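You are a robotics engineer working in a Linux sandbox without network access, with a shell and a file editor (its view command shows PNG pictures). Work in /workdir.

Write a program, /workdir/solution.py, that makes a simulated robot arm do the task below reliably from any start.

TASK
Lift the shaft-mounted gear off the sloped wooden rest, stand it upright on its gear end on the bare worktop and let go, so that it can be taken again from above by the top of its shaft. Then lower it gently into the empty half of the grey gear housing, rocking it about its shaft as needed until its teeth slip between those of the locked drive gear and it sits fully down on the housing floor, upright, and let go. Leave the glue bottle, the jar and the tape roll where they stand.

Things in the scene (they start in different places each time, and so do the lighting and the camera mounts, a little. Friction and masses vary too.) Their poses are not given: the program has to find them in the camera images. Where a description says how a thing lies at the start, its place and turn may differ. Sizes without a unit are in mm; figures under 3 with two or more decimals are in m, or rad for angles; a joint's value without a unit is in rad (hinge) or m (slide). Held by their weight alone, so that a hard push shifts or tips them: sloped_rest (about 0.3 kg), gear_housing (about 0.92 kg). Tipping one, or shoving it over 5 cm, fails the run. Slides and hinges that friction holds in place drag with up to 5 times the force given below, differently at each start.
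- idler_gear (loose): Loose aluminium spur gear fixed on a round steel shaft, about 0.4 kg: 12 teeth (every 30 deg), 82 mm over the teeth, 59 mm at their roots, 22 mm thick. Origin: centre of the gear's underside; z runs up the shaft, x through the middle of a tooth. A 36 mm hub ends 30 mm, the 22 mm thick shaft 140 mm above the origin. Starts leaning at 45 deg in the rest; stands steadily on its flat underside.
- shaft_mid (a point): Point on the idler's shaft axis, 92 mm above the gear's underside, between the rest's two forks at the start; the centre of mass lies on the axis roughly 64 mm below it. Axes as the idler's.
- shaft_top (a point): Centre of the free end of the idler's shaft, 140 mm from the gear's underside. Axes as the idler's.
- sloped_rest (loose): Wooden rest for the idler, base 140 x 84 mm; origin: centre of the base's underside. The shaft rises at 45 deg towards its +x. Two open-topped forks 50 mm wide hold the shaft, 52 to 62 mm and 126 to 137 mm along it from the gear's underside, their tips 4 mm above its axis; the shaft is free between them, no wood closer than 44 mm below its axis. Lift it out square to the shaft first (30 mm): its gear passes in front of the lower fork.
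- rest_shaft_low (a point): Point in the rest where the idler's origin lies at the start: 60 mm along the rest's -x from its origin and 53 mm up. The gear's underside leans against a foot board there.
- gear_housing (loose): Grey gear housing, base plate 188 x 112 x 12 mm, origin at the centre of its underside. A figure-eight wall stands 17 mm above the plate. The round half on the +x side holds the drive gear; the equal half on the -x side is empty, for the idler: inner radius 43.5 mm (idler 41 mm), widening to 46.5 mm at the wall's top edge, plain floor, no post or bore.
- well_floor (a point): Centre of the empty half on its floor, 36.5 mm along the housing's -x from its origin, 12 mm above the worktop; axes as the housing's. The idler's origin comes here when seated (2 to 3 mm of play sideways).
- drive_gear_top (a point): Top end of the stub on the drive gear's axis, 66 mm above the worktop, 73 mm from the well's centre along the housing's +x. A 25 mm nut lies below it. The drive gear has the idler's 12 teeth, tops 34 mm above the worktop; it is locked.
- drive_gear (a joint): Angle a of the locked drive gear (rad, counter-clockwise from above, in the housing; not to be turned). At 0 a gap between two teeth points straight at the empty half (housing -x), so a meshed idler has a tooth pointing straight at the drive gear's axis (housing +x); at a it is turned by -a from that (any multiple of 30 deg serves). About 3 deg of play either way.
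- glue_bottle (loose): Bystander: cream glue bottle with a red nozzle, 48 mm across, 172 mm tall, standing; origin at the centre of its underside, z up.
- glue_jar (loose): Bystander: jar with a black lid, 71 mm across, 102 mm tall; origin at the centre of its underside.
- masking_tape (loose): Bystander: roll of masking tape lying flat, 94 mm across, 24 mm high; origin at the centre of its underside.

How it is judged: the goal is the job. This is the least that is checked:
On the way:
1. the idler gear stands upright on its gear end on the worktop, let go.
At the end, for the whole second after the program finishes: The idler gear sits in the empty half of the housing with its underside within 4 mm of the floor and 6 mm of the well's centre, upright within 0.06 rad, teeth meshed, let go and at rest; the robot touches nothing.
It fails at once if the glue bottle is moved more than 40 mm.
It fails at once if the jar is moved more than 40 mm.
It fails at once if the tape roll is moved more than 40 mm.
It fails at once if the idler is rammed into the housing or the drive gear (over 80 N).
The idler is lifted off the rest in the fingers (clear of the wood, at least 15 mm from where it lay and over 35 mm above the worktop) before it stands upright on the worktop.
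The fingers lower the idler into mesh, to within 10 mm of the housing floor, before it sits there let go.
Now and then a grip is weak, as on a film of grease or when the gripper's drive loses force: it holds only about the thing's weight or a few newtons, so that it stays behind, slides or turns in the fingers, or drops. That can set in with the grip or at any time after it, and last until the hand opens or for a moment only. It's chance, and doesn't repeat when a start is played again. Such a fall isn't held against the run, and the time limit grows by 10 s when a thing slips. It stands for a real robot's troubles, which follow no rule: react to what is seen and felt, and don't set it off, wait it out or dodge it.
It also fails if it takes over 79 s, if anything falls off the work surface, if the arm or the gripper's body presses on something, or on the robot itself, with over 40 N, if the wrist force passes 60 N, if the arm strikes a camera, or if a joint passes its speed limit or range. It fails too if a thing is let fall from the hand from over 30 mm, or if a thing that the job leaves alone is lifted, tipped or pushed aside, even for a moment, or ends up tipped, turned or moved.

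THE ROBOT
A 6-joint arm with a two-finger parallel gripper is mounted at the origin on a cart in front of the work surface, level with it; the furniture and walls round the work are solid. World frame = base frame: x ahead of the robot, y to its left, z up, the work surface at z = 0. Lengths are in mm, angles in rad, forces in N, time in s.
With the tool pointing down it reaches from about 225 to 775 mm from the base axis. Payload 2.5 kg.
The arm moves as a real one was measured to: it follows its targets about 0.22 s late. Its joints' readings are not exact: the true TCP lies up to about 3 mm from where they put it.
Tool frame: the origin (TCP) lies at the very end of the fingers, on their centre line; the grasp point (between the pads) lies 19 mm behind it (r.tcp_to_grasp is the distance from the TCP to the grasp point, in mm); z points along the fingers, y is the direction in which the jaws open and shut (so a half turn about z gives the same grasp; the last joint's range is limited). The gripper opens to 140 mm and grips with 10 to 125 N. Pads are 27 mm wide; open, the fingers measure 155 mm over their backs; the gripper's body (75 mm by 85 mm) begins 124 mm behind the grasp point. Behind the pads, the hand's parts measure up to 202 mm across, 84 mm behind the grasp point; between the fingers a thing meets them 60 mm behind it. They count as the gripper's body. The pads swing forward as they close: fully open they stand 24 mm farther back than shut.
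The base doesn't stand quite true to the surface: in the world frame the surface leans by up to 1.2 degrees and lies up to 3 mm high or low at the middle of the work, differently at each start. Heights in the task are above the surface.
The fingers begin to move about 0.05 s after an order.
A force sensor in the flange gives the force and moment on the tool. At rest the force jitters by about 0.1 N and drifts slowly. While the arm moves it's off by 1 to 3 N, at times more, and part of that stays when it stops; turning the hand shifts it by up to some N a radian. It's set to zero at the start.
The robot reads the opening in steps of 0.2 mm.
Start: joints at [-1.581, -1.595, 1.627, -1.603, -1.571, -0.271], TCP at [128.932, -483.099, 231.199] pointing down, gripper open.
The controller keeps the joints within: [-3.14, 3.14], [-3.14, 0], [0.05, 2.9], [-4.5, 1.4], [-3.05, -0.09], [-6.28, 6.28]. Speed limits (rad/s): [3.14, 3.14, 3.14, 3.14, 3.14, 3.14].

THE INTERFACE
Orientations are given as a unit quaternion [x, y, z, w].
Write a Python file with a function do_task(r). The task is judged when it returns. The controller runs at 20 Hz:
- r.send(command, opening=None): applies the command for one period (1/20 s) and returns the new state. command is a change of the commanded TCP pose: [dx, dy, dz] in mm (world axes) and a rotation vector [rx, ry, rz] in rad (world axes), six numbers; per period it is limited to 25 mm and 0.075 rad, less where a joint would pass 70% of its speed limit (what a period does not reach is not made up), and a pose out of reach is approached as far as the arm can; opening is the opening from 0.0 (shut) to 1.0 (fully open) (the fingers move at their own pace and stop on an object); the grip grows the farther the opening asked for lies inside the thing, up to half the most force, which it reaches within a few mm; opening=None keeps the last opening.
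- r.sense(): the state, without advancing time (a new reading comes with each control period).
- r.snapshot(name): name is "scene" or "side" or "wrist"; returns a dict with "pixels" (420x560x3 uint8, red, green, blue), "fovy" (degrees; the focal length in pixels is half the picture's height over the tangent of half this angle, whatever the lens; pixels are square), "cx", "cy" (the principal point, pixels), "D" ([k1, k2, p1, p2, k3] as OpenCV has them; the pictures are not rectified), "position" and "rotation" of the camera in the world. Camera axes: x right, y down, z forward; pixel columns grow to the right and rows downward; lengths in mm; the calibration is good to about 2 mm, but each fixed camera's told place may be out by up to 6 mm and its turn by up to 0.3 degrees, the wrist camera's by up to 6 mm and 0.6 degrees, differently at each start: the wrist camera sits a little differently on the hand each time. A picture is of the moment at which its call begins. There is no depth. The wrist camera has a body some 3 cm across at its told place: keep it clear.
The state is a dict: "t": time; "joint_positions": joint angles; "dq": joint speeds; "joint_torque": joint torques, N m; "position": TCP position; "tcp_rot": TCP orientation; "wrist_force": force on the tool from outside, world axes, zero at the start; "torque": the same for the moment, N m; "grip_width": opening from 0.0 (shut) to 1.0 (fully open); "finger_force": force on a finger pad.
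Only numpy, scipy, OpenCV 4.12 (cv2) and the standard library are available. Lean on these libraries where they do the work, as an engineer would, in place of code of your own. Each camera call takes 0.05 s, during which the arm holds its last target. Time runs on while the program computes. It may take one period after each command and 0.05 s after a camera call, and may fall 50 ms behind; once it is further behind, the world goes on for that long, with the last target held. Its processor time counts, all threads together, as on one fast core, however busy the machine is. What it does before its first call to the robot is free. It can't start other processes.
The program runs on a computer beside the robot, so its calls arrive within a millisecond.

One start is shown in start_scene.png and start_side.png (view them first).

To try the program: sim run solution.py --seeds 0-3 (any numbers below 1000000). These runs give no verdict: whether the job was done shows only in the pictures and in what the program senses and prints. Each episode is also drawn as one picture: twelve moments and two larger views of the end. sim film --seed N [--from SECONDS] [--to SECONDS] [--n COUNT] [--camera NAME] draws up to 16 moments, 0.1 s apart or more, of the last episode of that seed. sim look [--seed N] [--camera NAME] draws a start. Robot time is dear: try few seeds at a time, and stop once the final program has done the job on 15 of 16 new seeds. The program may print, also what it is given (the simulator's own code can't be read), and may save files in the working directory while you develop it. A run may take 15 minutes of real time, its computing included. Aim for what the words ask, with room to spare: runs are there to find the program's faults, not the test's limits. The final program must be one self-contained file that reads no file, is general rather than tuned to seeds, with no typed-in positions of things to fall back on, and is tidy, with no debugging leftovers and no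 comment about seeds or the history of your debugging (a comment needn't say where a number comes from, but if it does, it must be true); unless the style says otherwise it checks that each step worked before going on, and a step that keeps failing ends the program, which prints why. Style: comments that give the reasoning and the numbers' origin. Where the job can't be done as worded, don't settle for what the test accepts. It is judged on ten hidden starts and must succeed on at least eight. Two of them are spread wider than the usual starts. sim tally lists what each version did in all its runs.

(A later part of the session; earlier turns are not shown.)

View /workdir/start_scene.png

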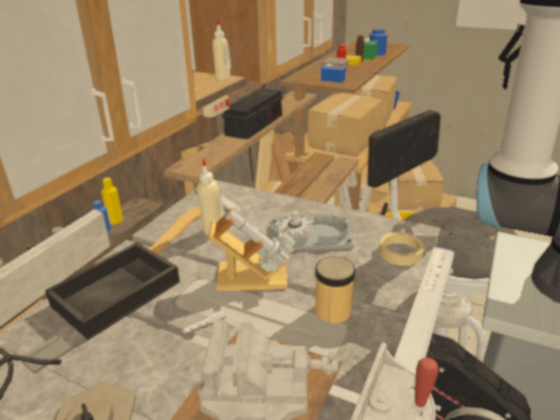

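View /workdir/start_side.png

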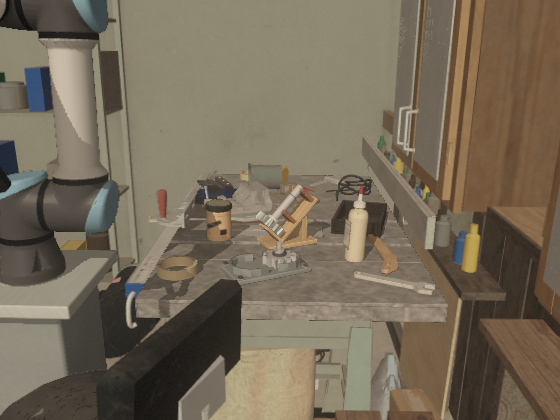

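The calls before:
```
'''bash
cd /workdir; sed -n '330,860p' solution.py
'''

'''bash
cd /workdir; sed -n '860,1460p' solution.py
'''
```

```text


def support(views, body, others=()):
    return supports(views, body, [np.eye(4)], others)[0]


TOOTH_TURNS = np.array([yaw(a) for a in np.arange(-6, 6) * PITCH / 12])
NUDGES = np.array([pose(p) for p in lattice(*[np.linspace(-3, 3, 5)] * 2, [0])])


def find_teeth(views, body, others=()):
    """Turn a gear until its teeth lie on those in the pictures; its centre may be 3 mm off."""
    moves = (NUDGES[:, None] @ TOOTH_TURNS).reshape(-1, 4, 4)
    scores = sum(supports([v], body, moves, others).reshape(len(NUDGES), -1).max(0) for v in views)
    link = body.links[-1]
    link.guess = link.value = link.value @ TOOTH_TURNS[np.argmax(scores)]
    link.offset = np.zeros(6)


def fit(views, bodies, reaches=(4, 3, 2, 1.5, 1.5), others=()):
    """Move all uncertain links so that the models' edges fall on the pictures' edges.

    Gauss-Newton with the edges matched anew in each round, within 'reach' pixels.
    """
    links = [k for owner in [*views, *bodies] for k in owner.links if k.sigma is not None]
    links = list(dict.fromkeys(links))
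    slot = {link: slice(6 * i, 6 * i + 6) for i, link in enumerate(links)}
    prior = np.concatenate([link.sigma for link in links]) ** -2.0
    for number, reach in enumerate(reaches):
        if number % 3 == 0:
            pairs = [(v, b, v.visible_edges(b, [*bodies, *others])) for v in views for b in bodies]
        offsets = np.arange(-2 * reach, 2 * reach + 0.1, 0.25)
        rows, misses, weights = [], [], []
        for view, body, edges in pairs:
            points, uv, normal = view.trace(body.frame, edges)
            profile = view.rise(uv[:, None] + normal[:, None] * offsets[:, None], normal[:, None])
            peaks = profile * (profile >= ndimage.maximum_filter1d(profile, 5, axis=1))
            peaks[:, [0, -1]] = 0
            pick = np.argmax(peaks ** 0.25 * np.exp(-0.5 * (offsets / reach) ** 2), axis=1)
            rise = peaks[np.arange(len(pick)), pick] * view.sample(view.valid, uv[None])[0]
            # Pixels by which an edge moves across itself per mm that its point moves.
            slope = np.stack([((view.project(points + e) - uv) * normal).sum(1)
                              for e in np.eye(3)], 1)
            jacobian = np.zeros((len(points), len(prior)))
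            for owner, sign in ((body, 1), (view, -1)):
                frame = np.eye(4)
                for link in owner.links:
                    frame = frame @ link.value
                    if link in slot:
                        turn = np.cross(points - frame[:3, 3], slope)
                        jacobian[:, slot[link]] += sign * np.c_[slope @ frame[:3, :3],
                                                                turn @ frame[:3, :3]]
            rows.append(jacobian)
            misses.append(offsets[pick])
            weights.append(rise / (rise + HALF_EDGE))
        jacobian, miss, weight = np.vstack(rows), np.concatenate(misses), np.concatenate(weights)
        drift = np.concatenate([link.offset for link in links])
        step = np.zeros(len(prior))
        for _ in range(3):  # Cauchy weights against edges matched to shadows and clutter
            robust = weight / (1 + ((miss - jacobian @ step) / (0.4 * reach)) ** 2)
            weighted = jacobian.T * robust
            step = np.linalg.solve(weighted @ jacobian + np.diag(prior),
                                   weighted @ miss - prior * drift)
        for link in links:
            link.shift(step[slot[link]])


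# ------------------------------------------------------------------ coarse search by colour
# The voxel grid spans the part of the bench that the arm reaches, up to the bottle's top.
CELL = 4.0
GRID_ORIGIN = np.array([220.0, -240.0, 0.0])
GRID_SHAPE = (170, 185, 46)
GRID_XY = lattice(np.arange(GRID_SHAPE[0]), np.arange(GRID_SHAPE[1]), [0]) * CELL + GRID_ORIGIN
GRID_XY = GRID_XY.reshape(*GRID_SHAPE[:2], 3)
COLD, WARM, RED = range(3)


def level_slice(view, image, table, z, fine=1):
    """The image resampled onto the grid, or a finer one, at height z above the worktop."""
    to_pixels = view.K @ (inv(view.frame) @ table)[:3]
    cell = CELL / fine
    cells = np.array([[0, cell, GRID_ORIGIN[0]], [cell, 0, GRID_ORIGIN[1]], [0, 0, z], [0, 0, 1]])
    return cv2.warpPerspective(image, to_pixels @ cells, (fine * GRID_SHAPE[1], fine * GRID_SHAPE[0]),
                               flags=cv2.INTER_LINEAR | cv2.WARP_INVERSE_MAP)


def match_grain(views):
    """Where patches of the worktop's grain lie in two views: (views, places at z = 0) each."""
    grains = []
    for view in views:
        light = level_slice(view, view.light, np.eye(4), 0, 2)
        plain = level_slice(view, view.plain, np.eye(4), 0, 2)
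        grain = np.clip(light - cv2.GaussianBlur(light, (0, 0), 4), -0.05, 0.05)
        grains.append((grain * plain, cv2.blur(plain.astype(np.float32), (33, 33)) > 0.85))
    half, reach = 16, 18  # in 2 mm cells; the mount's errors part two views by up to 30 mm
    edge = half + reach
    pairs, places = [], []
    for i, j in itertools.combinations(range(len(views)), 2):
        (a, a_plain), (b, b_plain) = grains[i], grains[j]
        usable = (a_plain & b_plain)[edge:-edge:16, edge:-edge:16]
        for x, y in np.argwhere(usable) * 16 + edge:
            match = cv2.matchTemplate(b[x - edge:x + edge + 1, y - edge:y + edge + 1],
                                      a[x - half:x + half + 1, y - half:y + half + 1],
                                      cv2.TM_CCOEFF_NORMED)
            _, best, _, (dy, dx) = cv2.minMaxLoc(match)
            if best > 0.55:
                pairs.append((i, j))
                places.append([(x, y, 0), (x + dx - reach, y + dy - reach, 0)])
    return np.array(pairs), np.reshape(places, (-1, 2, 3)) * CELL / 2 + GRID_ORIGIN


def calibrate(views, mount, table):
    """Shift the mount and the worktop's link so that the views agree about the grain."""
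    pairs, places = match_grain(views)
    if len(pairs) < 12:
        raise Failure("the worktop is not to be seen")
    told = np.array([view.frame for view in views])[pairs]
    rays = (inv(told) @ np.append(places, np.ones((len(places), 2, 1)), 2)[..., None])[..., :3, :]
    sigma = np.r_[mount.sigma, table.sigma]

    def misses(scaled):
        x = scaled * sigma
        cameras = inv(table.value @ pose(x[6:9], x[9:])) @ told @ pose(x[:3], x[3:6])
        eye, ray = cameras[..., :3, 3], (cameras[..., :3, :3] @ rays)[..., 0]
        hits = eye - ray * (eye[..., 2:] / ray[..., 2:])
        return np.r_[(hits[:, 0] - hits[:, 1])[:, :2].ravel(), scaled]

    x = sigma * optimize.least_squares(misses, np.zeros(12), loss="soft_l1", ftol=1e-4).x
    mount.shift(x[:6])
    table.shift(x[6:])


class Volume:
    """For each voxel, how cold, warm or red it looks: on average, and at the least."""

    def __init__(self, views, table):
        total = np.zeros((GRID_SHAPE[2], *GRID_SHAPE[:2], 4), np.uint16)
        least = np.full(total.shape, 255, np.uint8)
        for view in views:
            # The bottle's nozzle is thinner than the cameras are accurate, so red is spread.
            redness = cv2.dilate(np.minimum(-view.tint - 0.13, view.warmth - 0.4) * view.valid,
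                                 np.ones((9, 9), np.uint8))
            # Overexposed yellow loses its warmth but keeps its tint.
            warm = np.maximum(view.warmth - 0.08, np.minimum(view.warmth + 0.05, view.tint - 0.05))
            ramps = [view.cold, warm / 0.07, redness / 0.1]
            image = cv2.merge([(255 * np.clip(x, 0, 1)).astype(np.uint8) * view.valid
                               for x in [*ramps, np.ones_like(redness)]])
            lack = (255 - image) * view.valid[..., None]  # nothing lacks where nothing is seen
            for k in range(GRID_SHAPE[2]):
                total[k] += level_slice(view, image, table, k * CELL)
                np.minimum(least[k], 255 - level_slice(view, lack, table, k * CELL), out=least[k])
        self.total, self.least = total.reshape(-1, 4), least.reshape(-1, 4)

    @staticmethod
    def index(points):
        cells = np.rint((points - GRID_ORIGIN) / CELL).astype(np.int32)
        x, y, z = (np.clip(cells[..., k], 0, GRID_SHAPE[k] - 1) for k in range(3))
        return (z * GRID_SHAPE[0] + x) * GRID_SHAPE[1] + y

    def filled(self, colour):
        """Evidence for a thing of this colour; half a dissenting view keeps a lone one humble."""
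        return self.total[:, colour] / (self.total[:, 3] + np.float32(128))

    def empty(self, colour):
        """One view that looks past a voxel without meeting the colour is enough."""
        return 1 - self.least[:, colour] / np.float32(255)

    def search(self, terms, anchors, turns, count=1):
        """Best poses of a shape given as (evidence, points, weight) terms, with scores.

        The first term is evaluated at one turn alone to shortlist the anchors,
        so it should be about symmetrical.
        """
        def score(term, cells, turn):
            evidence, points, weight = term
            x, y, z = np.rint(points @ turn[:3, :3].T / CELL).astype(np.int32).T
            steps = (z * GRID_SHAPE[0] + x) * GRID_SHAPE[1] + y
            return weight * evidence.take(cells[:, None] + steps, mode="clip").mean(1)

        anchors = anchors.reshape(-1, 3)
        cells = self.index(anchors)
        short = np.argsort(-score(terms[0], cells, turns[0]))[:max(len(cells) // 16, 1)][:2000]
        anchors, cells = anchors[short], cells[short]
        scores = np.array([sum(score(term, cells, turn) for term in terms) for turn in turns])
        scores /= sum(term[2] for term in terms)
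        found = []
        for _ in range(count):
            t, a = np.unravel_index(np.argmax(scores), scores.shape)
            found.append((pose(anchors[a]) @ turns[t], scores[t, a]))
            alike = np.array([turn[:3, 2] @ turns[t][:3, 2] for turn in turns]) > 0.95
            scores[np.ix_(alike, np.linalg.norm(anchors - anchors[a], axis=1) < 20)] = 0
        return found


def idler_terms(volume):
    """The idler as search terms, centred on its gear: cold within, clear all round."""
    cold, clear = volume.filled(COLD), volume.empty(COLD)
    core = np.vstack([np.zeros(3), 10 * np.eye(3), -10 * np.eye(3)])
    return [(cold, core, 0.2), (cold, ring(29, 0, 12), 1),
            (cold, lattice([0], [0], np.arange(25, 126, 10)), 1),
            (clear, ring(50, 0, 12), 0.7), (clear, ring(22, (50, 80, 110), 6), 0.7),
            (clear, np.array([[0, 0, 145.0]]), 0.1)]


def find_rest(volume):
    """The idler at 45 degrees above a wooden base; returns the rest's pose and a score."""
    centre = IDLER_IN_REST @ pose((0, 0, GEAR_H / 2))
    wood = apply(inv(centre), np.vstack([lattice([-20, 15, 50], [-30, 0, 30], [6]),
                                         lattice([45], [-15, 15], [100, 115])]))
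    terms = idler_terms(volume) + [(volume.filled(WARM), wood, 1)]
    turns = [yaw(a) @ pitch(np.pi / 4) for a in np.radians(np.arange(0, 360, 4))]
    frame, score = volume.search(terms, GRID_XY + centre[2, 3] * UP, turns)[0]
    return frame @ inv(centre), score


def find_plate(volume):
    """The housing's cold rectangle; which end holds the drive gear is left open."""
    cold = volume.filled(COLD)
    inside = lattice(np.linspace(-86, 86, 9), np.linspace(-48, 48, 5), [0])
    around = np.vstack([lattice(np.linspace(-90, 90, 9), [-64, 64], [0]),
                        lattice([-102, 102], np.linspace(-50, 50, 5), [0])])
    terms = [(cold, ring(40, 0, 12), 0.2), (cold, inside, 1), (1 - cold, around, 1)]
    turns = [yaw(a) for a in np.radians(np.arange(0, 180, 3))]
    frame, score = volume.search(terms, GRID_XY + 8 * UP, turns)[0]
    return pose(-8 * UP) @ frame, score


def find_bystanders(volume, bare, allowed):
    """Places of the three warm cylinders among the allowed cells, as {name: (xy, score)}."""
    warm, clear = volume.filled(WARM), volume.empty(WARM)
    shapes = {
        "glue bottle": [(warm, ring(14, (10, 45, 80, 110), 5), 1),
                        (clear, ring(32, (16, 60, 104), 8), 0.7),
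                        (volume.filled(RED), np.array([[0, 0, 160.0]]), 0.4)],
        "jar": [(warm, ring(29, (8, 40, 72), 8), 1), (clear, ring(44, (16, 48, 80), 8), 0.7),
                (1 - warm, ring(15, 140, 4), 0.2)],
        "tape roll": [(warm, ring(42, (8, 20), 16), 1), (1 - warm, ring(22, 20, 8), 0.5),
                      (clear, ring(56, 16, 12), 0.5)]}
    # They have worktop round them; wood on the floor beyond the bench has their colour too.
    on_bench = np.minimum(cv2.blur(bare.astype(np.float32), (31, 31)) / 0.2, 1).ravel()
    found = {}
    for name, terms in shapes.items():
        terms.append((on_bench, np.zeros((1, 3)), 0.5))
        frame, score = volume.search(terms, GRID_XY[allowed], [np.eye(4)])[0]
        found[name] = frame[:2, 3], score
        distance = np.linalg.norm(GRID_XY - frame[:3, 3], axis=2)
        allowed = allowed & (distance > BYSTANDERS[name][0] + 20)
    return found


def bare_worktop(views, table):
    """Cells that have the worktop's colour and whose grain two views see at its height."""
    def mean(image):
        return cv2.GaussianBlur(image, (0, 0), 2.5)

    grains, plain = [], []
    for view in views:
        light = level_slice(view, cv2.GaussianBlur(view.light, (0, 0), 0.8), table, 0)
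        seen = level_slice(view, view.valid, table, 0) > 0
        # Clipped, or one shadow's edge would outweigh all the grain near it.
        grains.append(np.clip(light - cv2.medianBlur(light, 5), -0.04, 0.04) * seen)
        # Flat tools on the bench may share its tint, but are brighter than what is round them.
        level = np.clip(light * 40, 0, 255).astype(np.uint8)
        bright = (level.astype(int) - cv2.medianBlur(level, 17)) / 40 > 0.2
        plain.append((level_slice(view, view.plain, table, 0) > 0) & ~bright)
    bare = np.zeros(GRID_SHAPE[:2], bool)
    for (a, a_plain), (b, b_plain) in itertools.combinations(zip(grains, plain), 2):
        match = mean(a * b) / np.sqrt(mean(a * a) * mean(b * b) + 1e-9)
        bare |= (match > 0.5) & a_plain & b_plain
    return ~ndimage.binary_opening(~bare, np.ones((2, 2)), border_value=1)  # less the specks


def colour_score(view, frames):
    """For idlers at these poses: the share of cold pixels within their outline less that outside."""
    evidence = (view.cold - 0.5) * view.valid  # what is hidden counts neither way
    origin, axis = frames[:, None, :3, 3], frames[:, None, :3, 2]
    centre = origin + GEAR_H / 2 * axis
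    sight = centre - view.frame[:3, 3]
    sight /= np.linalg.norm(sight, axis=2, keepdims=True)
    # Square to the line of sight: 'side' runs across the shaft and 'ahead' along its image.
    side = np.cross(sight, axis) + 1e-9
    sine = np.linalg.norm(side, axis=2, keepdims=True)
    side /= sine
    ahead, cosine = np.cross(side, sight), np.abs((sight * axis).sum(2, keepdims=True))

    def share(points):
        return view.sample(evidence, view.project(points)).mean(1)

    def outline(radius, margin, angles):
        across, along = np.sin(angles)[:, None], np.cos(angles)[:, None]
        return centre + (radius + margin) * across * side + ahead * (
            (radius * cosine + margin) * along + GEAR_H / 2 * sine * np.sign(along))

    angles = np.radians(np.arange(7, 360, 15))
    beside_gear = angles[np.cos(angles) < 0.8]  # the shaft crosses the outline elsewhere
    gear = share(outline(ROOT_R, 0, angles)) - share(outline(TIP_R, 4, beside_gear))
    shaft = share(origin + axis * np.arange(40, 137, 8)[:, None])
    past_end = share(origin + SHAFT_TOP * axis + ahead * (SHAFT_R * cosine + [[4], [8], [12]]))
    return 0.7 * gear + 0.4 * shaft - 0.2 * past_end


def groove_score(view, frame):
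    """1 if a dark line crosses the shaft within 2 pixels of where its groove should be."""
    facing = azimuth(apply(inv(frame), view.frame[:3, 3])) + np.array([-0.3, 0, 0.3])
    points = np.c_[GROOVE_R * np.cos(facing), GROOVE_R * np.sin(facing), np.full(3, GROOVE_Z)]
    uv = view.project(apply(frame, points))
    along = view.project(apply(frame, points + UP)) - uv
    per_mm = np.linalg.norm(along, axis=1).mean()
    line = uv[:, None] + along[:, None] / per_mm * np.arange(-5, 5.1, 0.5)[:, None]
    light = view.sample(view.light, line).mean(0)
    dips = np.minimum(light[:-12], light[12:]) - light[6:-6]
    return np.clip((dips.max() - 0.03) / 0.1, 0, 1) * view.sample(view.valid, line[:, [0, -1]]).mean()


def quality(views, idler):
    """Edges, colour and groove together: under 0.2 for a wrong pose, about 0.7 for the true one."""
    return support(views, idler) + np.mean([0.3 * colour_score(view, idler.frame[None])[0]
                                            + 0.15 * groove_score(view, idler.frame) for view in views])


def fit_idler(views, guess, sideways=10.0, height=10.0, tilt=0.15):
    """Measure the idler near a guess that may be off by the given amounts."""
    idler = Body(IDLER, Link(pose(guess[:3, 3]), [sideways, sideways, height] + [FIXED] * 3),
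                 Link(pose(rotvec=rotvec_of(guess)), [FIXED] * 3 + [tilt, tilt, FREE_TURN]))
    fit(views, [idler], (6, 4, 3))
    find_teeth(views, idler)
    fit(views, [idler], (3, 2, 1.5, 1.5))
    return idler


def find_fallen(volume, allowed):
    """Likely poses of the idler, from upright to lying, searched from its gear and its shaft."""
    turns = [yaw(a) @ pitch(tilt) for tilt in np.radians(np.arange(0, 123, 8.7))  # 9 deg apart
             for a in np.linspace(0, 2 * np.pi, int(40 * np.sin(tilt)) + 1, endpoint=False)]
    anchors = GRID_XY[allowed][:, None] + np.outer(np.arange(12, 170, CELL), UP)
    core, *rest = idler_terms(volume)
    guesses = []
    for along in (0, 90):
        terms = [core] + [(colour, points - along * UP, weight) for colour, points, weight in rest]
        guesses += [frame @ pose(-(along + GEAR_H / 2) * UP)
                    for frame, _ in volume.search(terms, anchors, turns, 2)]
    return guesses


# ------------------------------------------------------------------ the arm
PERIOD = 0.05
STROKE = 140.0
OPEN = 60.0  # 19 mm to spare on each side of the shaft
DOWN = pose(rotvec=(np.pi, 0, 0))  # tool pointing down with its camera towards +x
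CAMERA = np.array([79.0, -13.0, -225.0])  # the wrist camera's told place in the tool frame
# Link lengths, fitted to the robot's own joint and TCP readings.
SHOULDER_Z, UPPER_ARM, FOREARM, WRIST_SIDE, WRIST_AHEAD, TOOL = 163, 425, 392, 134, 100, 343.9


def solve_arm(hands):
    """Joints 1 to 6 (elbow up, joint 6 within +-pi) and wrist points; NaN if out of reach."""
    hands = np.reshape(hands, (-1, 4, 4))
    x, y, z, tcp = (hands[:, :3, k] for k in range(4))
    wrist = tcp - TOOL * z
    with np.errstate(invalid="ignore"):
        q1 = azimuth(wrist.T) - np.arcsin(WRIST_SIDE / np.hypot(wrist[:, 0], wrist[:, 1]))
        out = np.c_[np.cos(q1), np.sin(q1), 0 * q1]
        side = np.cross(UP, out)
        q5 = -np.arccos((z * side).sum(1))
        ahead = np.cross(z, side) / -np.sin(q5)[:, None]
        knuckle = wrist - WRIST_AHEAD * ahead
        far, high = (knuckle * out).sum(1), knuckle[:, 2] - SHOULDER_Z
        q3 = np.arccos((far ** 2 + high ** 2 - UPPER_ARM ** 2 - FOREARM ** 2)
                       / (2 * UPPER_ARM * FOREARM))
    q2 = -np.arctan2(high, far) - np.arctan2(FOREARM * np.sin(q3), UPPER_ARM + FOREARM * np.cos(q3))
    q4 = -np.pi / 2 - np.arctan2(ahead[:, 2], (ahead * out).sum(1)) - q2 - q3
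    q6 = np.arctan2(-(side * x).sum(1), -(side * y).sum(1))
    return np.c_[q1, q2, q3, q4, q5, q6], np.stack([wrist, knuckle, knuckle - WRIST_SIDE * side], 1)


def comfortable(hands):
    """Within reach, off the joints' limits, and with the camera clear of the forearm's end."""
    q, wrists = solve_arm(hands)
    camera = hands[:, :3, :3] @ CAMERA + hands[:, :3, 3]
    forearm_end = np.linspace(wrists[:, 1], wrists[:, 2], 5)
    return ((q[:, 2] > 0.35) & (q[:, 2] < 2.6) & (q[:, 1] > -2.35) & (q[:, 1] < -0.2)
            & (q[:, 3] > -3.5) & (q[:, 3] < 0.2) & (np.abs(q[:, 4] + np.pi / 2) < 1.1)
            & (np.linalg.norm(forearm_end - camera, axis=2).min(0) > 95))


def hand_points(opening):
    """Points over the hand's surface in the tool frame: pads, linkage, body and camera."""
    half = opening / 2
    knuckles = 65 + 0.26 * opening  # 101 when fully open
    layers = [(0, 14, half + 8), (-22, 14, half + 12), (-45, 14, half + 16), (-65, 18, half + 32),
              (-85, 18, knuckles), (-105, 20, knuckles), (-143, 40, 65), (-190, 40, 45),
              (-244, 40, 45)]
    return np.vstack([lattice([-x, x], [-y, y] if z > -60 else np.linspace(-y, y, 5), [z])
                      for z, x, y in layers] + [CAMERA + lattice(*[[-20, 20]] * 3)])


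IDLER_POINTS = np.vstack([ring(TIP_R, (0, GEAR_H), 16), ring(20, (0, GEAR_H), 6),
                          ring(SHAFT_R, np.linspace(HUB_TOP, SHAFT_TOP, 12), 6)])


def blend(start, end, shares, long_way=False):
    """Poses on the straight line between two, turning about the vertical one way or the other."""
    quat = Rotation.from_matrix(end[:3, :3] @ start[:3, :3].T).as_quat()
    turn = wrap(2 * np.arctan2(quat[2], quat[3]))
    turn -= long_way * np.copysign(2 * np.pi, turn)
    tilt = Slerp([0, 1], Rotation.from_matrix([start[:3, :3], (yaw(-turn) @ end)[:3, :3]]))
    hands = np.tile(np.eye(4), (len(shares), 1, 1))
    hands[:, :3, :3] = (Rotation.from_rotvec(np.outer(shares, turn * UP)) * tilt(shares)).as_matrix()
    hands[:, :3, 3] = start[:3, 3] + np.outer(shares, end[:3, 3] - start[:3, 3])
    return hands


class Arm:
    """Guarded motion and the gripper. 'target' is the pose commanded so far."""

    def __init__(self, robot):
        self.robot = robot
        self.state = robot.sense()
        self.target = self.hand
        self.opening = STROKE
        self.holding = False

    @property
    def hand(self):
        return quat_pose(self.state["position"], self.state["tcp_rot"])

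    @property
    def force(self):
        return np.array(self.state["wrist_force"])

    @property
    def twist(self):
        """Moment about the vertical, N m."""
        return self.state["torque"][2]

    @property
    def width(self):
        return self.state["grip_width"] * STROKE

    def step(self, target):
        change = np.r_[target[:3, 3] - self.target[:3, 3], rotvec_of(target @ inv(self.target))]
        self.state = self.robot.send(change, self.opening / STROKE)
        self.target = target
        if self.holding and self.width < SHAFT_R:
            self.holding = False
            self.halt()
            raise Setback("the idler slipped out of the fingers")

    def halt(self):
        """Stop short: the arm trails its target, so take the target back to the arm."""
        for _ in range(4):
            here = self.hand
            gap = max(np.linalg.norm(here[:3, 3] - self.target[:3, 3]) / 24,
                      np.linalg.norm(rotvec_of(here @ inv(self.target))) / 0.07, 1)
            self.step(blend(self.target, here, [1 / gap])[0])
            if gap == 1:
                return

    def wait(self, seconds):
        for _ in range(round(seconds / PERIOD)):
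            self.step(self.target)

    def settle(self, within=0.5):
        for _ in range(14):
            lag = inv(self.hand) @ self.target
            if np.linalg.norm(lag[:3, 3]) + 200 * np.linalg.norm(rotvec_of(lag)) < within:
                return
            self.step(self.target)

    def joints_along(self, hands):
        q = np.unwrap(solve_arm(hands)[0], axis=0)
        q[:, 5] += 2 * np.pi * np.round((self.state["joint_positions"][5] - q[0, 5]) / (2 * np.pi))
        return q

    def follow(self, hands, speed, turn_speed=1.3, limit=12.0):
        """Move through the poses with eased ends; stops with a Jolt if the force jumps."""
        turns = Rotation.from_matrix(hands[:, :3, :3])
        joint_steps = np.abs(np.diff(self.joints_along(hands), axis=0)).max(1)
        if np.isnan(joint_steps).any():
            raise Setback("a pose is out of reach")
        # The controller drops what would take a joint past 2.2 rad/s, so stay under that.
        times = np.r_[0, np.cumsum(np.max([
            np.linalg.norm(np.diff(hands[:, :3, 3], axis=0), axis=1) / speed,
            (turns[1:] * turns[:-1].inv()).magnitude() / turn_speed, joint_steps / 1.9], 0) + 1e-6)]
        pace = np.convolve(np.ones(int(times[-1] / PERIOD) + 1), np.ones(5))
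        moments = np.minimum(np.cumsum(pace) / pace.sum(), 1) * times[-1]
        places = np.transpose([np.interp(moments, times, hands[:, k, 3]) for k in range(3)])
        # The sensor's zero wanders as the hand turns, so compare with the recent past.
        usual = self.force
        for place, turn in zip(places, Slerp(times, turns)(moments).as_rotvec()):
            self.step(pose(place, turn))
            if np.linalg.norm(self.force - usual) > limit:
                self.halt()
                raise Jolt("the hand met something on its way")
            usual += 0.15 * (self.force - usual)

    def move(self, goal, speed, limit=12.0):
        self.follow(blend(self.target, goal, np.linspace(0, 1, 6)), speed, limit=limit)

    def mean_force(self, count=3):
        total = np.zeros(3)
        for _ in range(count):
            self.step(self.target)
            total += self.force
        return total / count

    def lower(self, distance, speed, free, limit):
        """Go down, yielding sideways, until pushed up by 'limit' more than 'free'."""
        for _ in range(int(np.ceil(distance / (speed * PERIOD)))):
            push = self.force - free
            aside = 0.04 * (push - np.clip(push, -1.5, 1.5))[:2]  # under 1.5 N it is sensor noise
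            self.step(pose((*np.clip(aside, -0.4, 0.4), -speed * PERIOD)) @ self.target)
            if (self.force - free)[2] > limit or np.linalg.norm(self.force - free) > 15:
                self.halt()
                return True
        return False

    def grip(self):
        """Close slowly and give way sideways, so as to centre on the shaft and not shove it."""
        free = self.mean_force(2)
        self.opening = 2 * SHAFT_R + 10
        self.wait(0.1)
        while self.opening > 2 * SHAFT_R - 8:
            self.opening -= 2.0
            push = (self.force - free) @ self.target[:3, 1]
            self.step(self.target @ pose((0, np.clip(0.05 * push, -0.4, 0.4), 0)))
        self.opening = 0.0
        self.wait(0.15)
        if not 16 < self.width < 25:  # a full grip squeezes the pads by 3 mm
            raise Setback(f"the fingers closed to {self.width:.0f} mm, not on the shaft")
        self.holding = True
```

```text
        self.holding = True

    def release(self, opening=OPEN):
        self.holding = False
        self.opening = opening
        self.wait(0.3)


# ------------------------------------------------------------------ what is in the way
class Terrain:
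    """Height of the obstacles over each grid cell, and paths that clear them."""

    def __init__(self, table, heights):
        self.to_table, self.heights = inv(table), heights

    def gaps(self, points, margin):
        """Height of world points above the obstacles, which are widened by 'margin'."""
        size = 2 * round(margin / CELL) + 1
        heights = cv2.dilate(self.heights, cv2.getStructuringElement(cv2.MORPH_ELLIPSE, (size, size)))
        points = apply(self.to_table, np.nan_to_num(points))
        cells = np.rint((points - GRID_ORIGIN) / CELL).astype(int)
        return points[..., 2] - heights[np.clip(cells[..., 0], 0, GRID_SHAPE[0] - 1),
                                        np.clip(cells[..., 1], 0, GRID_SHAPE[1] - 1)]

    def clearance(self, hands, points, margin=16):
        """For each pose, the least height of the tool's points and the wrist above obstacles."""
        wrist = self.gaps(solve_arm(hands)[1], 64) - 60  # the wrist joints as 60 mm balls
        return np.minimum(self.gaps(apply(hands, points), margin).min(1), wrist.min(1))

    def lift_over(self, hands, points, room):
        """The path raised just enough to keep 'room' over all obstacles, rising early."""
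        need = np.maximum(room - self.clearance(hands, points), 0)
        need = ndimage.maximum_filter1d(need, 5, mode="nearest") if need.max() > 2 else need
        lift = np.minimum(np.maximum.accumulate(need), np.maximum.accumulate(need[::-1])[::-1])
        # Ramps in place of steps spare the arm the corners.
        count = np.arange(len(lift))
        slope = max(lift.max() / 8, 1)
        lift = (lift[None] - slope * np.abs(count[:, None] - count[None])).max(1)
        raised = hands.copy()
        raised[:, 2, 3] += lift
        return np.concatenate([hands[:1], raised, hands[-1:]])


# ------------------------------------------------------------------ the job
ON_TABLE = [FREE, FREE, FIXED, FIXED, FIXED, FREE_TURN]
SURE = 0.35  # quality above which an idler's pose is believed
TOP_GRIP = 110.0  # the pads then cover the shaft's top 49 mm
HOVER = TEETH_TOP + 12
MAX_SLANT = np.radians(62)  # any flatter and the camera comes too near the bench
LOOK_BACK = 70.0  # how far before a grasp the hand stops to look
# TCP and camera side for the first pictures: they cover the grid, and because they face
# opposite ways the camera's mounting error shows as a disagreement between them.
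SURVEY = [((520, -10, 320), 0.0), ((550, 290, 320), -1.4), ((610, 100, 320), -3.0)]


def shaft_grasp(idler, along, slant, beyond, roll=0.0):
    """Hand pose on a leaning shaft: 'slant' off its axis, the camera on the gear's side."""
    level = pose(idler[:3, 3]) @ yaw(azimuth(idler[:3, 2])) @ pitch(lean(idler))
    return level @ yaw(roll) @ pose(along * UP, (0, np.pi - slant, 0)) @ pose(beyond * UP)


def back_off(hand, distance):
    return hand @ pose(-distance * UP)


class Job:
    def __init__(self, robot):
        self.robot, self.arm = robot, Arm(robot)
        # The told mount may be out by 6 mm and 0.6 deg; the worktop by 3 mm and 1.2 deg.
        self.mount = Link(sigma=[3.5] * 3 + [0.008] * 3)
        middle = GRID_XY.mean((0, 1))
        self.table_links = [Link(pose(middle), [FIXED, FIXED, 2, 0.012, 0.012, FIXED]),
                            Link(pose(-middle))]
        self.idler = None  # its pose in the world, when it is known and not held
        self.held = None  # its pose in the hand
        self.stood = False
        self.rest = self.housing = self.drive = None
        self.bare = self.first_views = self.neutral = None
        self.bystanders = {}

    @property
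    def table(self):
        return compose(self.table_links)

    @property
    def well(self):
        """The idler's pose when seated: a gap of the drive gear faces it at a = 0."""
        housing = self.housing.frame
        a = azimuth((inv(housing) @ self.drive.frame)[:3, 0]) - PITCH / 2
        return housing @ pose((-HALF_SPAN, 0, FLOOR_Z)) @ yaw(-a)

    # ---- looking
    def look(self):
        self.arm.settle(1.5)
        return View(self.robot.snapshot("wrist"), self.mount, self.arm.hand, self.neutral)

    def overview(self, order):
        """The wrist views from the survey poses, and the fixed cameras' views."""
        shots = {}
        for k in order:
            place, heading = SURVEY[k]
            self.travel(pose(place) @ yaw(heading) @ DOWN)
            self.arm.settle(4)
            shots[k] = self.robot.snapshot("wrist")
            if k == 0:  # always at this pose, so that the arm's shadow falls the same way
                fixed = [self.robot.snapshot(name) for name in ("scene", "side")]
        return [View(shots[k], self.mount) for k in sorted(shots)], [View(shot) for shot in fixed]

    def survey(self):
        """Find everything on the bench, and calibrate the wrist camera on the way."""
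        views, fixed = self.overview((0, 1, 2))
        self.first_views = views + fixed
        self.neutral = np.mean([view.neutral for view in views], 0)
        table = self.table_links[0]
        calibrate(views, self.mount, table)
        self.bare = bare_worktop(views, self.table)
        # The grain tells the lean best; the things on the bench only refine the rest.
        self.table_links[0] = Link(table.value, [FIXED, FIXED, 2, 0.002, 0.002, FIXED])
        volume = Volume(views + fixed, self.table)
        (rest, rest_score), (plate, plate_score) = find_rest(volume), find_plate(volume)
        if min(rest_score, plate_score) < 0.55:
            raise Failure("the idler in its rest or the housing is not to be seen")
        self.rest = Link(rest, ON_TABLE)
        idler = Body(IDLER, *self.table_links, self.rest,
                     Link(IDLER_IN_REST, [0.5, 0.5, 0.5, 0.01, 0.01, FREE_TURN]))
        for view in views:  # the joints' reading errors differ from pose to pose
            view.links.append(Link(sigma=[0.7] * 3 + [0.0012] * 3))
        self.place_housing(views, plate, idler)
        find_teeth(views, idler)
        fit(views, [self.housing, self.drive, idler], (3, 2, 2, 1.5, 1.5))
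        if support(views, self.drive) < 0.2 or quality(views, idler) < SURE:
            raise Failure("the gears' teeth cannot be made out")
        self.idler = idler.frame
        for link in (self.mount, *self.table_links):
            link.freeze()

        for name, (xy, score) in find_bystanders(volume, self.bare, self.heights() == 0).items():
            if score < 0.55:
                raise Failure(f"the {name} is not to be seen")
            self.bystanders[name] = xy

    def place_housing(self, views, plate, *also):
        """Fit the plate, then see at which of its ends the drive gear's teeth are."""
        self.housing = Body(HOUSING, *self.table_links, Link(plate, ON_TABLE))
        fit(views, [self.housing, *also], (5, 4, 3, 2))
        drives = [Body(DRIVE, *self.table_links,
                       Link(self.housing.links[-1].value @ yaw(flip), ON_TABLE),
                       Link(pose((HALF_SPAN, 0, 0)), [FIXED] * 5 + [FREE_TURN]))
                  for flip in (0, np.pi)]
        for drive in drives:
            find_teeth(views, drive)
        self.drive = max(drives, key=lambda drive: supports(views, drive, NUDGES).max())
        self.housing.links[-1] = self.drive.links[-2]

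    def locate(self):
        """Repeat the survey and find the idler, in any pose, in what has changed."""
        arm = self.arm
        arm.release()
        arm.move(pose(max(230 - arm.target[2, 3], 0) * UP) @ back_off(arm.target, 30), 200)
        arm.opening = STROKE
        views, fixed = self.overview((0, 1, 2) if arm.target[0, 0] > 0 else (2, 1, 0))
        # The falling idler may have shoved the housing.
        fit(views, [self.housing, self.drive], (8, 6, 4, 2, 1.5))
        if support(views, self.drive) < 0.2:
            self.place_housing(views, find_plate(Volume(views, self.table))[0])
        bodies = [fit_idler(views, self.table @ self.rest.value @ IDLER_IN_REST)]
        if quality(views, bodies[0]) < 1.5 * SURE:
            for view, first in zip(views + fixed, self.first_views):
                view.keep_changes(first)
            near_bench = ndimage.distance_transform_edt(~self.bare) * CELL < 90
            guesses = find_fallen(Volume(views + fixed, self.table), near_bench)
            guesses = [self.table @ guess for guess in guesses] + [self.well]
            bodies += [fit_idler(views, guess) for guess in guesses]
        best = max(bodies, key=lambda body: quality(views, body))
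        best = max(best, fit_idler(views, best.frame), key=lambda b: quality(views, b))
        if quality(views, best) < 0.7 * SURE:
            raise Setback("the idler is not to be seen")
        self.idler = self.at_rest(best.frame)

    def at_rest(self, idler):
        """Correct a measured height: upright and near the worktop or the floor, it is on it."""
        in_well = (inv(self.well) @ idler)[:3, 3]
        gap = in_well[2] if np.hypot(*in_well[:2]) < 6 else (inv(self.table) @ idler)[2, 3]
        return pose(-gap * UP) @ idler if lean(idler) < 0.06 and abs(gap) < 9 else idler

    def check_grip(self, view):
        """Measure the idler in the hand. True if it has slid or turned there."""
        before, hand = self.held, view.hand
        # Between flat pads it can slide, and turn about the jaws' axis and its own.
        level = yaw(azimuth(inv(before)[:3, 1]) - np.pi / 2)
        from_above = before[2, 2] < -0.98

        def measure(guess, reach, slide=4.0, swing=0.04):
            body = Body(IDLER, Link(hand), Link(guess @ level, [3, 0.7, slide, 0.004, swing, FIXED]),
                        Link(inv(level), [FIXED] * 5 + [0.1]))
            if reach > 3:
                fit([view], [body], (reach, 4, 3))
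            find_teeth([view], body)
            fit([view], [body], (3, 2, 1.5, 1.5))
            return body

        # Seen along its shaft, its distance is poorly told by its size; the groove shows a slide.
        bodies = [measure(before, 3, 0.1, 0.003) if from_above else measure(before, 3)]
        if (support([view], bodies[0]) < (0.15 if from_above else 0.3)
                or groove_score(view, bodies[0].frame) < 0.5):
            # A plain slide is looked for by edges, which also works above the cold housing.
            slides = np.array([pose(-d * UP) for d in np.arange(-24, 61, 2.0)])
            scores = supports([view], Body(IDLER, Link(hand @ before)), slides)
            bodies.append(measure(before @ slides[np.argmax(scores)], 3))
            # Its weight swings it towards hanging straight down; that is looked for by colour.
            pads = pose(-self.robot.tcp_to_grasp * UP)
            up, axis = hand[2, :3], before[:3, 2]
            hanging = wrap(np.arctan2(up[0], up[2]) - np.arctan2(axis[0], axis[2]))
            swings = np.array([pads @ pose((x, 0, 0)) @ pitch(a) @ inv(pads) @ before
                               for a in np.arange(min(hanging, 0) - 0.4, max(hanging, 0) + 0.4, 0.03)
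                               for x in (-8, 0, 8)])
            guesses = (swings[:, None] @ slides[10::2]).reshape(-1, 4, 4)
            scores = colour_score(view, hand @ guesses)
            for _ in range(3):
                guess = guesses[np.argmax(scores)]
                bodies.append(measure(guess, 5))
                scores[np.linalg.norm(guesses[:, :3, 3] - guess[:3, 3], axis=1) < 12] = -1
        # The farther a pose lies from the last, the better it has to be.
        moves = np.linalg.norm([(inv(hand) @ body.frame - before)[:3, 3] for body in bodies], axis=1)
        marks = [quality([view], body) for body in bodies] - np.minimum(0.008 * moves, 0.08)
        if max(marks) > SURE:
            self.held = inv(hand) @ bodies[np.argmax(marks)].frame
        change = inv(before) @ self.held
        return np.linalg.norm(change[:3, 3]) > 7 or lean(change) > 0.07

    # ---- planning
    def heights(self, idler=None):
        """Obstacle heights over the grid, with the idler's if its pose is given."""
        x, y = apply(inv(self.rest.value), GRID_XY).transpose(2, 0, 1)[:2]
        # The rest from the side: the sloping board 44 mm under the shaft, and three peaks
        # with 45 degree flanks, which are the foot board and the tips of the two forks.
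        wood = np.max([np.minimum(x + 51, 120), 53 - np.abs(x + 60),
                       (100 - np.abs(x + 19)) * (x > -30), (153 - np.abs(x - 34)) * (x > 23)], 0)
        layers = [np.where(np.abs(y) < 34, wood, 12) * ((np.abs(x - 3) < 75) & (np.abs(y) < 43))]
        x, y = apply(inv(self.housing.links[-1].value), GRID_XY).transpose(2, 0, 1)[:2]
        from_well, from_drive = np.hypot(x + HALF_SPAN, y), np.hypot(x - HALF_SPAN, y)
        layers += [BOLT_Z * ((np.abs(x) < PLATE_X) & (np.abs(y) < PLATE_Y)),
                   WALL_TOP * ((from_well > 42) & (from_well < 56)),
                   TEETH_TOP * (from_drive < 56), STUB_TOP * (from_drive < 13)]
        for name, xy in self.bystanders.items():
            radius, height = BYSTANDERS[name]  # their places are good to a few mm only
            layers.append(height * (np.linalg.norm(GRID_XY[..., :2] - xy, axis=2) < radius + 6))
        heights = np.max(layers, 0).astype(np.float32)
        if idler is not None:
            points = apply(inv(self.table) @ idler, IDLER_POINTS)
            cells = np.rint((points - GRID_ORIGIN) / CELL).astype(int)[:, :2]
            np.maximum.at(heights, tuple(np.clip(cells, 0, np.array(GRID_SHAPE[:2]) - 1).T), points[:, 2])
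        return heights

    def travel(self, goal, limit=12.0):
        """Go to a pose over whatever is in between; a load is carried as low as is safe."""
        arm = self.arm
        points = hand_points(2 * SHAFT_R if arm.holding else arm.opening)
        if arm.holding:
            points = np.vstack([points, apply(self.held, IDLER_POINTS)])
        for long_way in (False, True):
            path = blend(arm.target, goal, np.linspace(0, 1, 41), long_way)
            if self.housing:  # before that, the hand keeps to the survey's height
                # Where it is not bare, small tools may be lying.
                heights = np.maximum(self.heights(self.idler), 16 * ~self.bare, dtype=np.float32)
                path = Terrain(self.table, heights).lift_over(path, points, 12)
            q = arm.joints_along(path)
            if np.abs(q[:, 5]).max() < 6.0 and q[:, 2].max() < 2.75:
                return arm.follow(path, *((180, 1.1) if arm.holding else (380, 1.4)), limit)
        raise Setback("no path within the arm's reach")

    def room(self):
        """For each cell, the radius of the bare worktop round it."""
        return ndimage.distance_transform_edt(self.bare & (self.heights() == 0)) * CELL
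< truncated lines 275-298 >
... += 1.5 * np.maximum(TIP_R + 45 - gap, 0)
        best = np.argsort(costs)[:160]
        return places[best], costs[best]

    def choose_stand(self):
        """The idler's poses standing and on touching down, with room for the slanted hand."""
        heights, table = self.heights(), self.table
        idler = self.arm.target @ self.held
        places, costs = self.choose_place(idler[:3, 3])
        # Stand it up by the shortest rotation, then try all turns about the vertical.
        axis = np.cross(idler[:3, 2], table[:3, 2])
        righting = pose(rotvec=axis / (np.linalg.norm(axis) + 1e-9) * lean(inv(table) @ idler))
        upright = inv(table) @ righting @ idler
        upright[:3, 3] = 0
        # Held nearly square to its shaft, it is set on its rim and settles when let go:
        # with its centre of mass 28 mm up it rights itself from as far as 55 degrees.
        fingers = (upright @ inv(self.held))[:3, 2]
        tip = max(np.arccos(np.clip(-fingers[2], -1, 1)) - MAX_SLANT, 0)
        about = yaw(azimuth(fingers))
        tipping = about @ pose((TIP_R, 0, 0)) @ pitch(tip) @ pose((-TIP_R, 0, 0)) @ inv(about)
        leaning = tipping @ upright
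        turns = np.radians(np.arange(-160, 181, 20))
        stands = np.array([table @ pose(p) for p in places])[:, None] @ [yaw(a) @ upright for a in turns]
        hands = (stands @ inv(upright) @ leaning @ inv(self.held)).reshape(-1, 4, 4)
        # Where the worktop was not seen there may be a vice or a tray.
        unknown = ndimage.binary_opening(~self.bare & (cv2.dilate(heights, np.ones((15, 15))) == 0),
                                         np.ones((7, 7)))
        terrain = Terrain(table, np.maximum(heights, 90 * unknown).astype(np.float32))
        points = hand_points(OPEN)
        clearance = terrain.clearance(hands, np.vstack([points, points - 50 * UP]))
        # A clear line of sight from the camera to the gear's rim keeps the grip in view.
        rim = self.held[:3, 3] + (TIP_R, 0, 0)
        sight = terrain.clearance(hands, np.linspace(rim, CAMERA, 12)[3:], 8) > 0
        next_turn = wrap(azimuth(hands[:, :3, 0].T) - azimuth(self.housing.frame[:3, 0]))
        costs = ((costs[:, None] + 14 * np.abs(turns)).ravel() + 12 * np.abs(next_turn)
                 - 2 * np.minimum(clearance, 35) - 60 * sight)
        fits = comfortable(hands) & comfortable(back_off(hands, 50)) & (clearance > 10)
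        if not fits.any():
            raise Failure("the hand has no room to stand the idler up")
        best = np.argmin(np.where(fits, costs, np.inf))
        return stands.reshape(-1, 4, 4)[best], hands[best] @ self.held

    def choose_grasp(self):
        """Arguments of shaft_grasp and an opening for a fallen idler.

        The nearer the hand is to the shaft's axis, the less it must slant to stand it up.
        """
        rolls = np.radians(np.arange(-180, 180, 15))
        options = [(along, slant, self.robot.tcp_to_grasp - 1, roll) for roll in rolls
                   for along in (62, 75, 90, 105, 120) for slant in np.radians(np.arange(5, 96, 10))]
        hands = np.array([shaft_grasp(self.idler, *option) for option in options])
        along, slant, _, _ = np.transpose(options)
        # The shaft's end must stop short of the linkage, 60 mm behind the grasp point.
        fits = ((SHAFT_TOP - along < 55) | (slant > 0.7)) & (hands[:, 2, 2] < -0.6)
        fits &= comfortable(hands) & comfortable(back_off(hands, LOOK_BACK))
        merit = (-4 * slant - 15 * np.maximum(slant - MAX_SLANT, 0) - 5 * hands[:, 2, 2] - 6 * np.abs(hands[:, 2, 1])
                 + hands[:, :3, 0] @ self.arm.target[:3, 0] - 0.03 * np.abs(along - 85))
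        terrain = Terrain(self.table, self.heights())
        for opening, least in ((OPEN, 4), (40.0, 0), (34.0, -5)):
            points = hand_points(opening)
            swept = np.vstack([points, hand_points(2 * SHAFT_R), points - 35 * UP,
                               points - LOOK_BACK * UP])
            clearance = np.full(len(hands), -np.inf)
            clearance[fits] = terrain.clearance(hands[fits], swept, 4)
            if clearance.max() > least:
                merit = np.where(clearance > least, merit + np.minimum(clearance, 9), -np.inf)
                return options[np.argmax(merit)], opening
        raise Failure("the idler lies where the hand cannot take it")

    def top_grasp(self, heading):
        level = self.idler @ yaw(-azimuth(self.idler[:3, 0]))
        return level @ pose((TOP_GRIP - self.robot.tcp_to_grasp) * UP) @ yaw(heading) @ DOWN

    def choose_heading(self):
        """For the top grasp: the camera towards the drive gear unless something is in the way."""
        headings = azimuth(self.housing.frame[:3, 0]) + np.radians([0, 30, -30, 60, -60, 90, -90])
        hands = np.array([self.top_grasp(h) for h in headings])
        at_well = pose(self.well[:3, 3] - self.idler[:3, 3]) @ hands
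        terrain, points = Terrain(self.table, self.heights()), hand_points(OPEN)
        clearance = np.minimum(terrain.clearance(hands, points), terrain.clearance(at_well, points))
        return headings[np.argmax(np.minimum(clearance, 10))]

    # ---- acting
    def take(self, grasp, opening=OPEN):
        """Look at the idler from just before the grasp, then move in and close."""
        arm = self.arm
        arm.opening = opening
        self.travel(back_off(grasp(), LOOK_BACK))
        view = self.look()
        # One picture tells the height poorly, so that is mostly kept.
        body = fit_idler([view], self.idler, sideways=5, height=0.5, tilt=0.02)
        if quality([view], body) < SURE:
            raise Setback("the idler is not where it was expected")
        self.idler = body.frame
        goal = grasp()
        arm.follow(np.array([arm.target, back_off(goal, LOOK_BACK - 15), back_off(goal, 25)]), 140)
        idler, self.idler = self.idler, None
        arm.move(goal, 60, limit=10)
        arm.settle()
        arm.grip()
        # Closing puts the shaft's axis in the plane midway between the pads.
        held = inv(arm.hand) @ idler
        skew = np.cross(held[:3, 2], held[:3, 2] * (1, 0, 1))
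        self.held = pose(rotvec=skew) @ held
        self.held[1, 3] = 0.0

    def verify_grip(self):
        view = self.look()
        if self.check_grip(view):
            raise Setback("the idler has moved in the fingers")
        return view

    def carry(self, goal):
        """Travel with the idler, and look at the grip on arrival or when a jolt is felt.

        A smooth carry stays within 3 N of its recent force; losing the weight is 4 N.
        """
        for limit in (3.6, 5.0, 12.0):
            try:
                self.travel(goal, limit)
            except Jolt:
                self.verify_grip()
            else:
                return self.verify_grip()
        raise Setback("the idler keeps meeting something")

    def out_of_rest(self):
        """The direction square to the shaft, in which the gear passes the lower fork."""
        return -(self.table @ self.rest.value @ IDLER_IN_REST)[:3, 0]

    def pick_up(self):
        """Take the idler from the rest, or from wherever it fell, and lift it clear."""
        arm = self.arm
        idler = inv(self.table) @ self.idler
        rest = pose(idler[:3, 3]) @ yaw(azimuth(idler[:3, 2])) @ pose(-IDLER_IN_REST[:3, 3])
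        if (abs(lean(idler) - np.pi / 4) < 0.1 and abs(rest[2, 3]) < 7
                and np.linalg.norm((rest - self.rest.value)[:2, 3]) < 35):
            rest[2, 3] = 0
            self.rest = Link(rest)
            # An upright hand at shaft_mid has about 7 mm to spare towards either fork.
            self.take(lambda: shaft_grasp(self.idler, 92, np.pi / 4, self.robot.tcp_to_grasp))
            # The first 3 mm go straight up, or the gear would drag the rest by its foot board.
            way = [0 * UP, 3 * UP, 3 * UP + 30 * self.out_of_rest()]
        else:
            grasp, opening = self.choose_grasp()
            self.take(lambda: shaft_grasp(self.idler, *grasp), opening)
            way = [0 * UP, HOVER * UP]
        arm.follow(np.array([pose(shift) @ arm.target for shift in way]), 70, limit=20)
        self.verify_grip()

    def touch_down(self, distance):
        """Lower until the idler's 4 N come off the hand, which even a weak grip shows."""
        self.arm.settle(1.0)
        return self.arm.lower(distance, 10, self.arm.mean_force(2), 3.0)

    def let_go(self, idler):
        self.arm.release()
        self.stood = True
        self.arm.move(back_off(self.arm.target, 50), 150)
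        self.idler = self.at_rest(idler)

    def stand(self):
        """Put the held idler upright on bare worktop and let go."""
        stand, touchdown = self.choose_stand()
        self.carry(pose(12 * UP) @ touchdown @ inv(self.held))
        self.arm.move(pose(6 * UP) @ touchdown @ inv(self.held), 40)
        if not self.touch_down(30):
            self.verify_grip()
            raise Setback("the idler does not touch the worktop")
        self.let_go(stand)

    def secure(self):
        """After a slip in the fingers, get the idler down so that it can be taken afresh."""
        arm = self.arm
        idler = inv(self.table) @ arm.target @ self.held
        cell = np.argmin(np.linalg.norm(GRID_XY - idler[:3, 3], axis=2))
        in_well = inv(self.well) @ arm.target @ self.held
        over_well = self.stood and np.hypot(*in_well[:2, 3]) < 5 and lean(idler) < 0.1
        gap = max((in_well if over_well else idler)[2, 3], 0)
        lowered = pose(-gap * UP) @ arm.target
        free = Terrain(self.table, self.heights()).clearance(lowered[None], hand_points(OPEN))[0] > 5
        if over_well or (free and lean(idler) < 0.25 and self.room().flat[cell] > TIP_R):
            if gap > 30:
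                arm.move(pose(25 * UP) @ lowered, 60, limit=5)
            self.touch_down(min(gap, 30) + 6)  # nothing is felt if it has slid down already
            self.check_grip(self.look())
            return self.let_go(arm.hand @ self.held)
        # It may be resting on something: see that it comes along before moving sideways.
        x, y, _ = apply(inv(self.rest.value), idler[:3, 3])
        hooked = -85 < x < 0 and abs(y) < 50 and idler[2, 3] < 100  # under the lower fork's tips
        arm.move(pose(20 * (self.out_of_rest() if hooked else UP)) @ arm.target, 70)
        self.verify_grip()
        self.stand()

    def seat(self):
        """Take the standing idler from above and lower it into mesh."""
        arm = self.arm
        heading = self.choose_heading()
        self.take(lambda: self.top_grasp(heading))
        start = inv(self.table) @ arm.target @ self.held
        arm.move(pose(max(HOVER - start[2, 3], 20) * UP) @ arm.target, 90, limit=20)
        self.verify_grip()

        def over_well(height):
            """The hand's pose with the idler in phase over the well, by the smallest turn."""
            well = self.well
            turn = azimuth((inv(well) @ arm.target @ self.held)[:3, 0])
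            return well @ pose(height * UP) @ yaw(turn - wrap(turn, PITCH)) @ inv(self.held)

        # Idler and housing are measured in one picture, so the camera's errors cancel.
        view = self.carry(over_well(HOVER - FLOOR_Z))
        idler = Body(IDLER, Link(view.hand @ self.held))
        fit([view], [self.housing, self.drive], (6, 4, 3), [idler])
        find_teeth([view], self.drive, [idler])
        fit([view], [self.housing, self.drive], (2, 1.5, 1.5), [idler])
        if support([view], self.drive, [idler]) < 0.15:
            raise Setback("the drive gear is not where it was")
        arm.move(over_well(TEETH_TOP - FLOOR_Z + 6), 40)
        arm.settle()
        self.mesh()
        arm.release()
        arm.move(pose(LOOK_BACK * UP) @ arm.target, 150)

    def height_in_well(self):
        return (inv(self.well) @ self.arm.hand @ self.held)[2, 3]

    def mesh(self):
        """Feel the way down to the floor, rocking ever wider where the idler sticks."""
        arm = self.arm
        free = arm.mean_force()
        for limit, swing in ((3.5, 0.1), (6.0, 0.2), (6.0, PITCH / 2), (8.0, None)):
            arm.lower(self.height_in_well() + 7, 12, free, limit)
            self.verify_grip()
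            # Teeth or wall stop it 15 to 22 mm up; an unseen slide may add 7 mm to the height.
            if self.height_in_well() < 10:
                return
            if swing:
                self.rock(swing, free)
        raise Setback("the teeth do not mesh")

    def rock(self, swing, free):
        """Turn to and fro about the shaft under a load of 5 N, until the idler sinks."""
        arm = self.arm
        top, twist, rate = self.height_in_well(), arm.twist, 0.012
        angle = 0.0
        for goal in (swing, -swing, 0.0):
            step = np.copysign(rate, goal - angle)
            # A growing moment means flank on flank; more would turn the housing.
            while abs(goal - angle) > rate and (twist - arm.twist) * np.sign(step) < 0.15:
                # Yielding sideways too lets the wall's bevel centre the gear.
                shift = np.clip(0.02 * (arm.force - free - 5 * UP), -0.3, 0.3)
                arm.step(pose(shift) @ arm.target @ self.held @ yaw(step) @ inv(self.held))
                angle += step
                if self.height_in_well() < top - 1.5:
                    return arm.halt()

    def verify_seat(self):
        """Look from above whether the idler sits upright and fully down in the well."""
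        view = self.look()
        body = fit_idler([view], self.well, sideways=3, height=4, tilt=0.015)
        fit([view], [self.housing, self.drive], (3, 2, 1.5), [body])
        off = inv(self.well) @ body.frame
        # From one picture its height is good to about 6 mm; unmeshed it would be 17 mm up.
        if not (quality([view], body) > 0.7 * SURE and np.hypot(*off[:2, 3]) < 5
                and abs(off[2, 3]) < 11 and lean(off) < 0.06):
            raise Setback("the idler does not sit in the well")

    def advance(self):
        """Do the step that the idler's present state calls for. True when the job is done."""
        if self.arm.holding:
            self.secure()
        elif self.idler is None:
            self.locate()
        elif self.stood and lean(self.idler) < 0.45:
            self.seat()
            self.verify_seat()
            return True
        else:
            self.pick_up()
            self.stand()
        return False

    def run(self):
        self.survey()
        for _ in range(8):
            try:
                while not self.advance():
                    pass
                return
            except Setback as setback:
                print(f"{self.arm.state['t']:.1f} s: {setback}")
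                self.idler = None
        raise Failure("too many setbacks")


def do_task(r):
    try:
        Job(r).run()
        print("the idler sits in mesh")
    except (Failure, Setback) as failure:
        print(f"stopped: {failure}")
```

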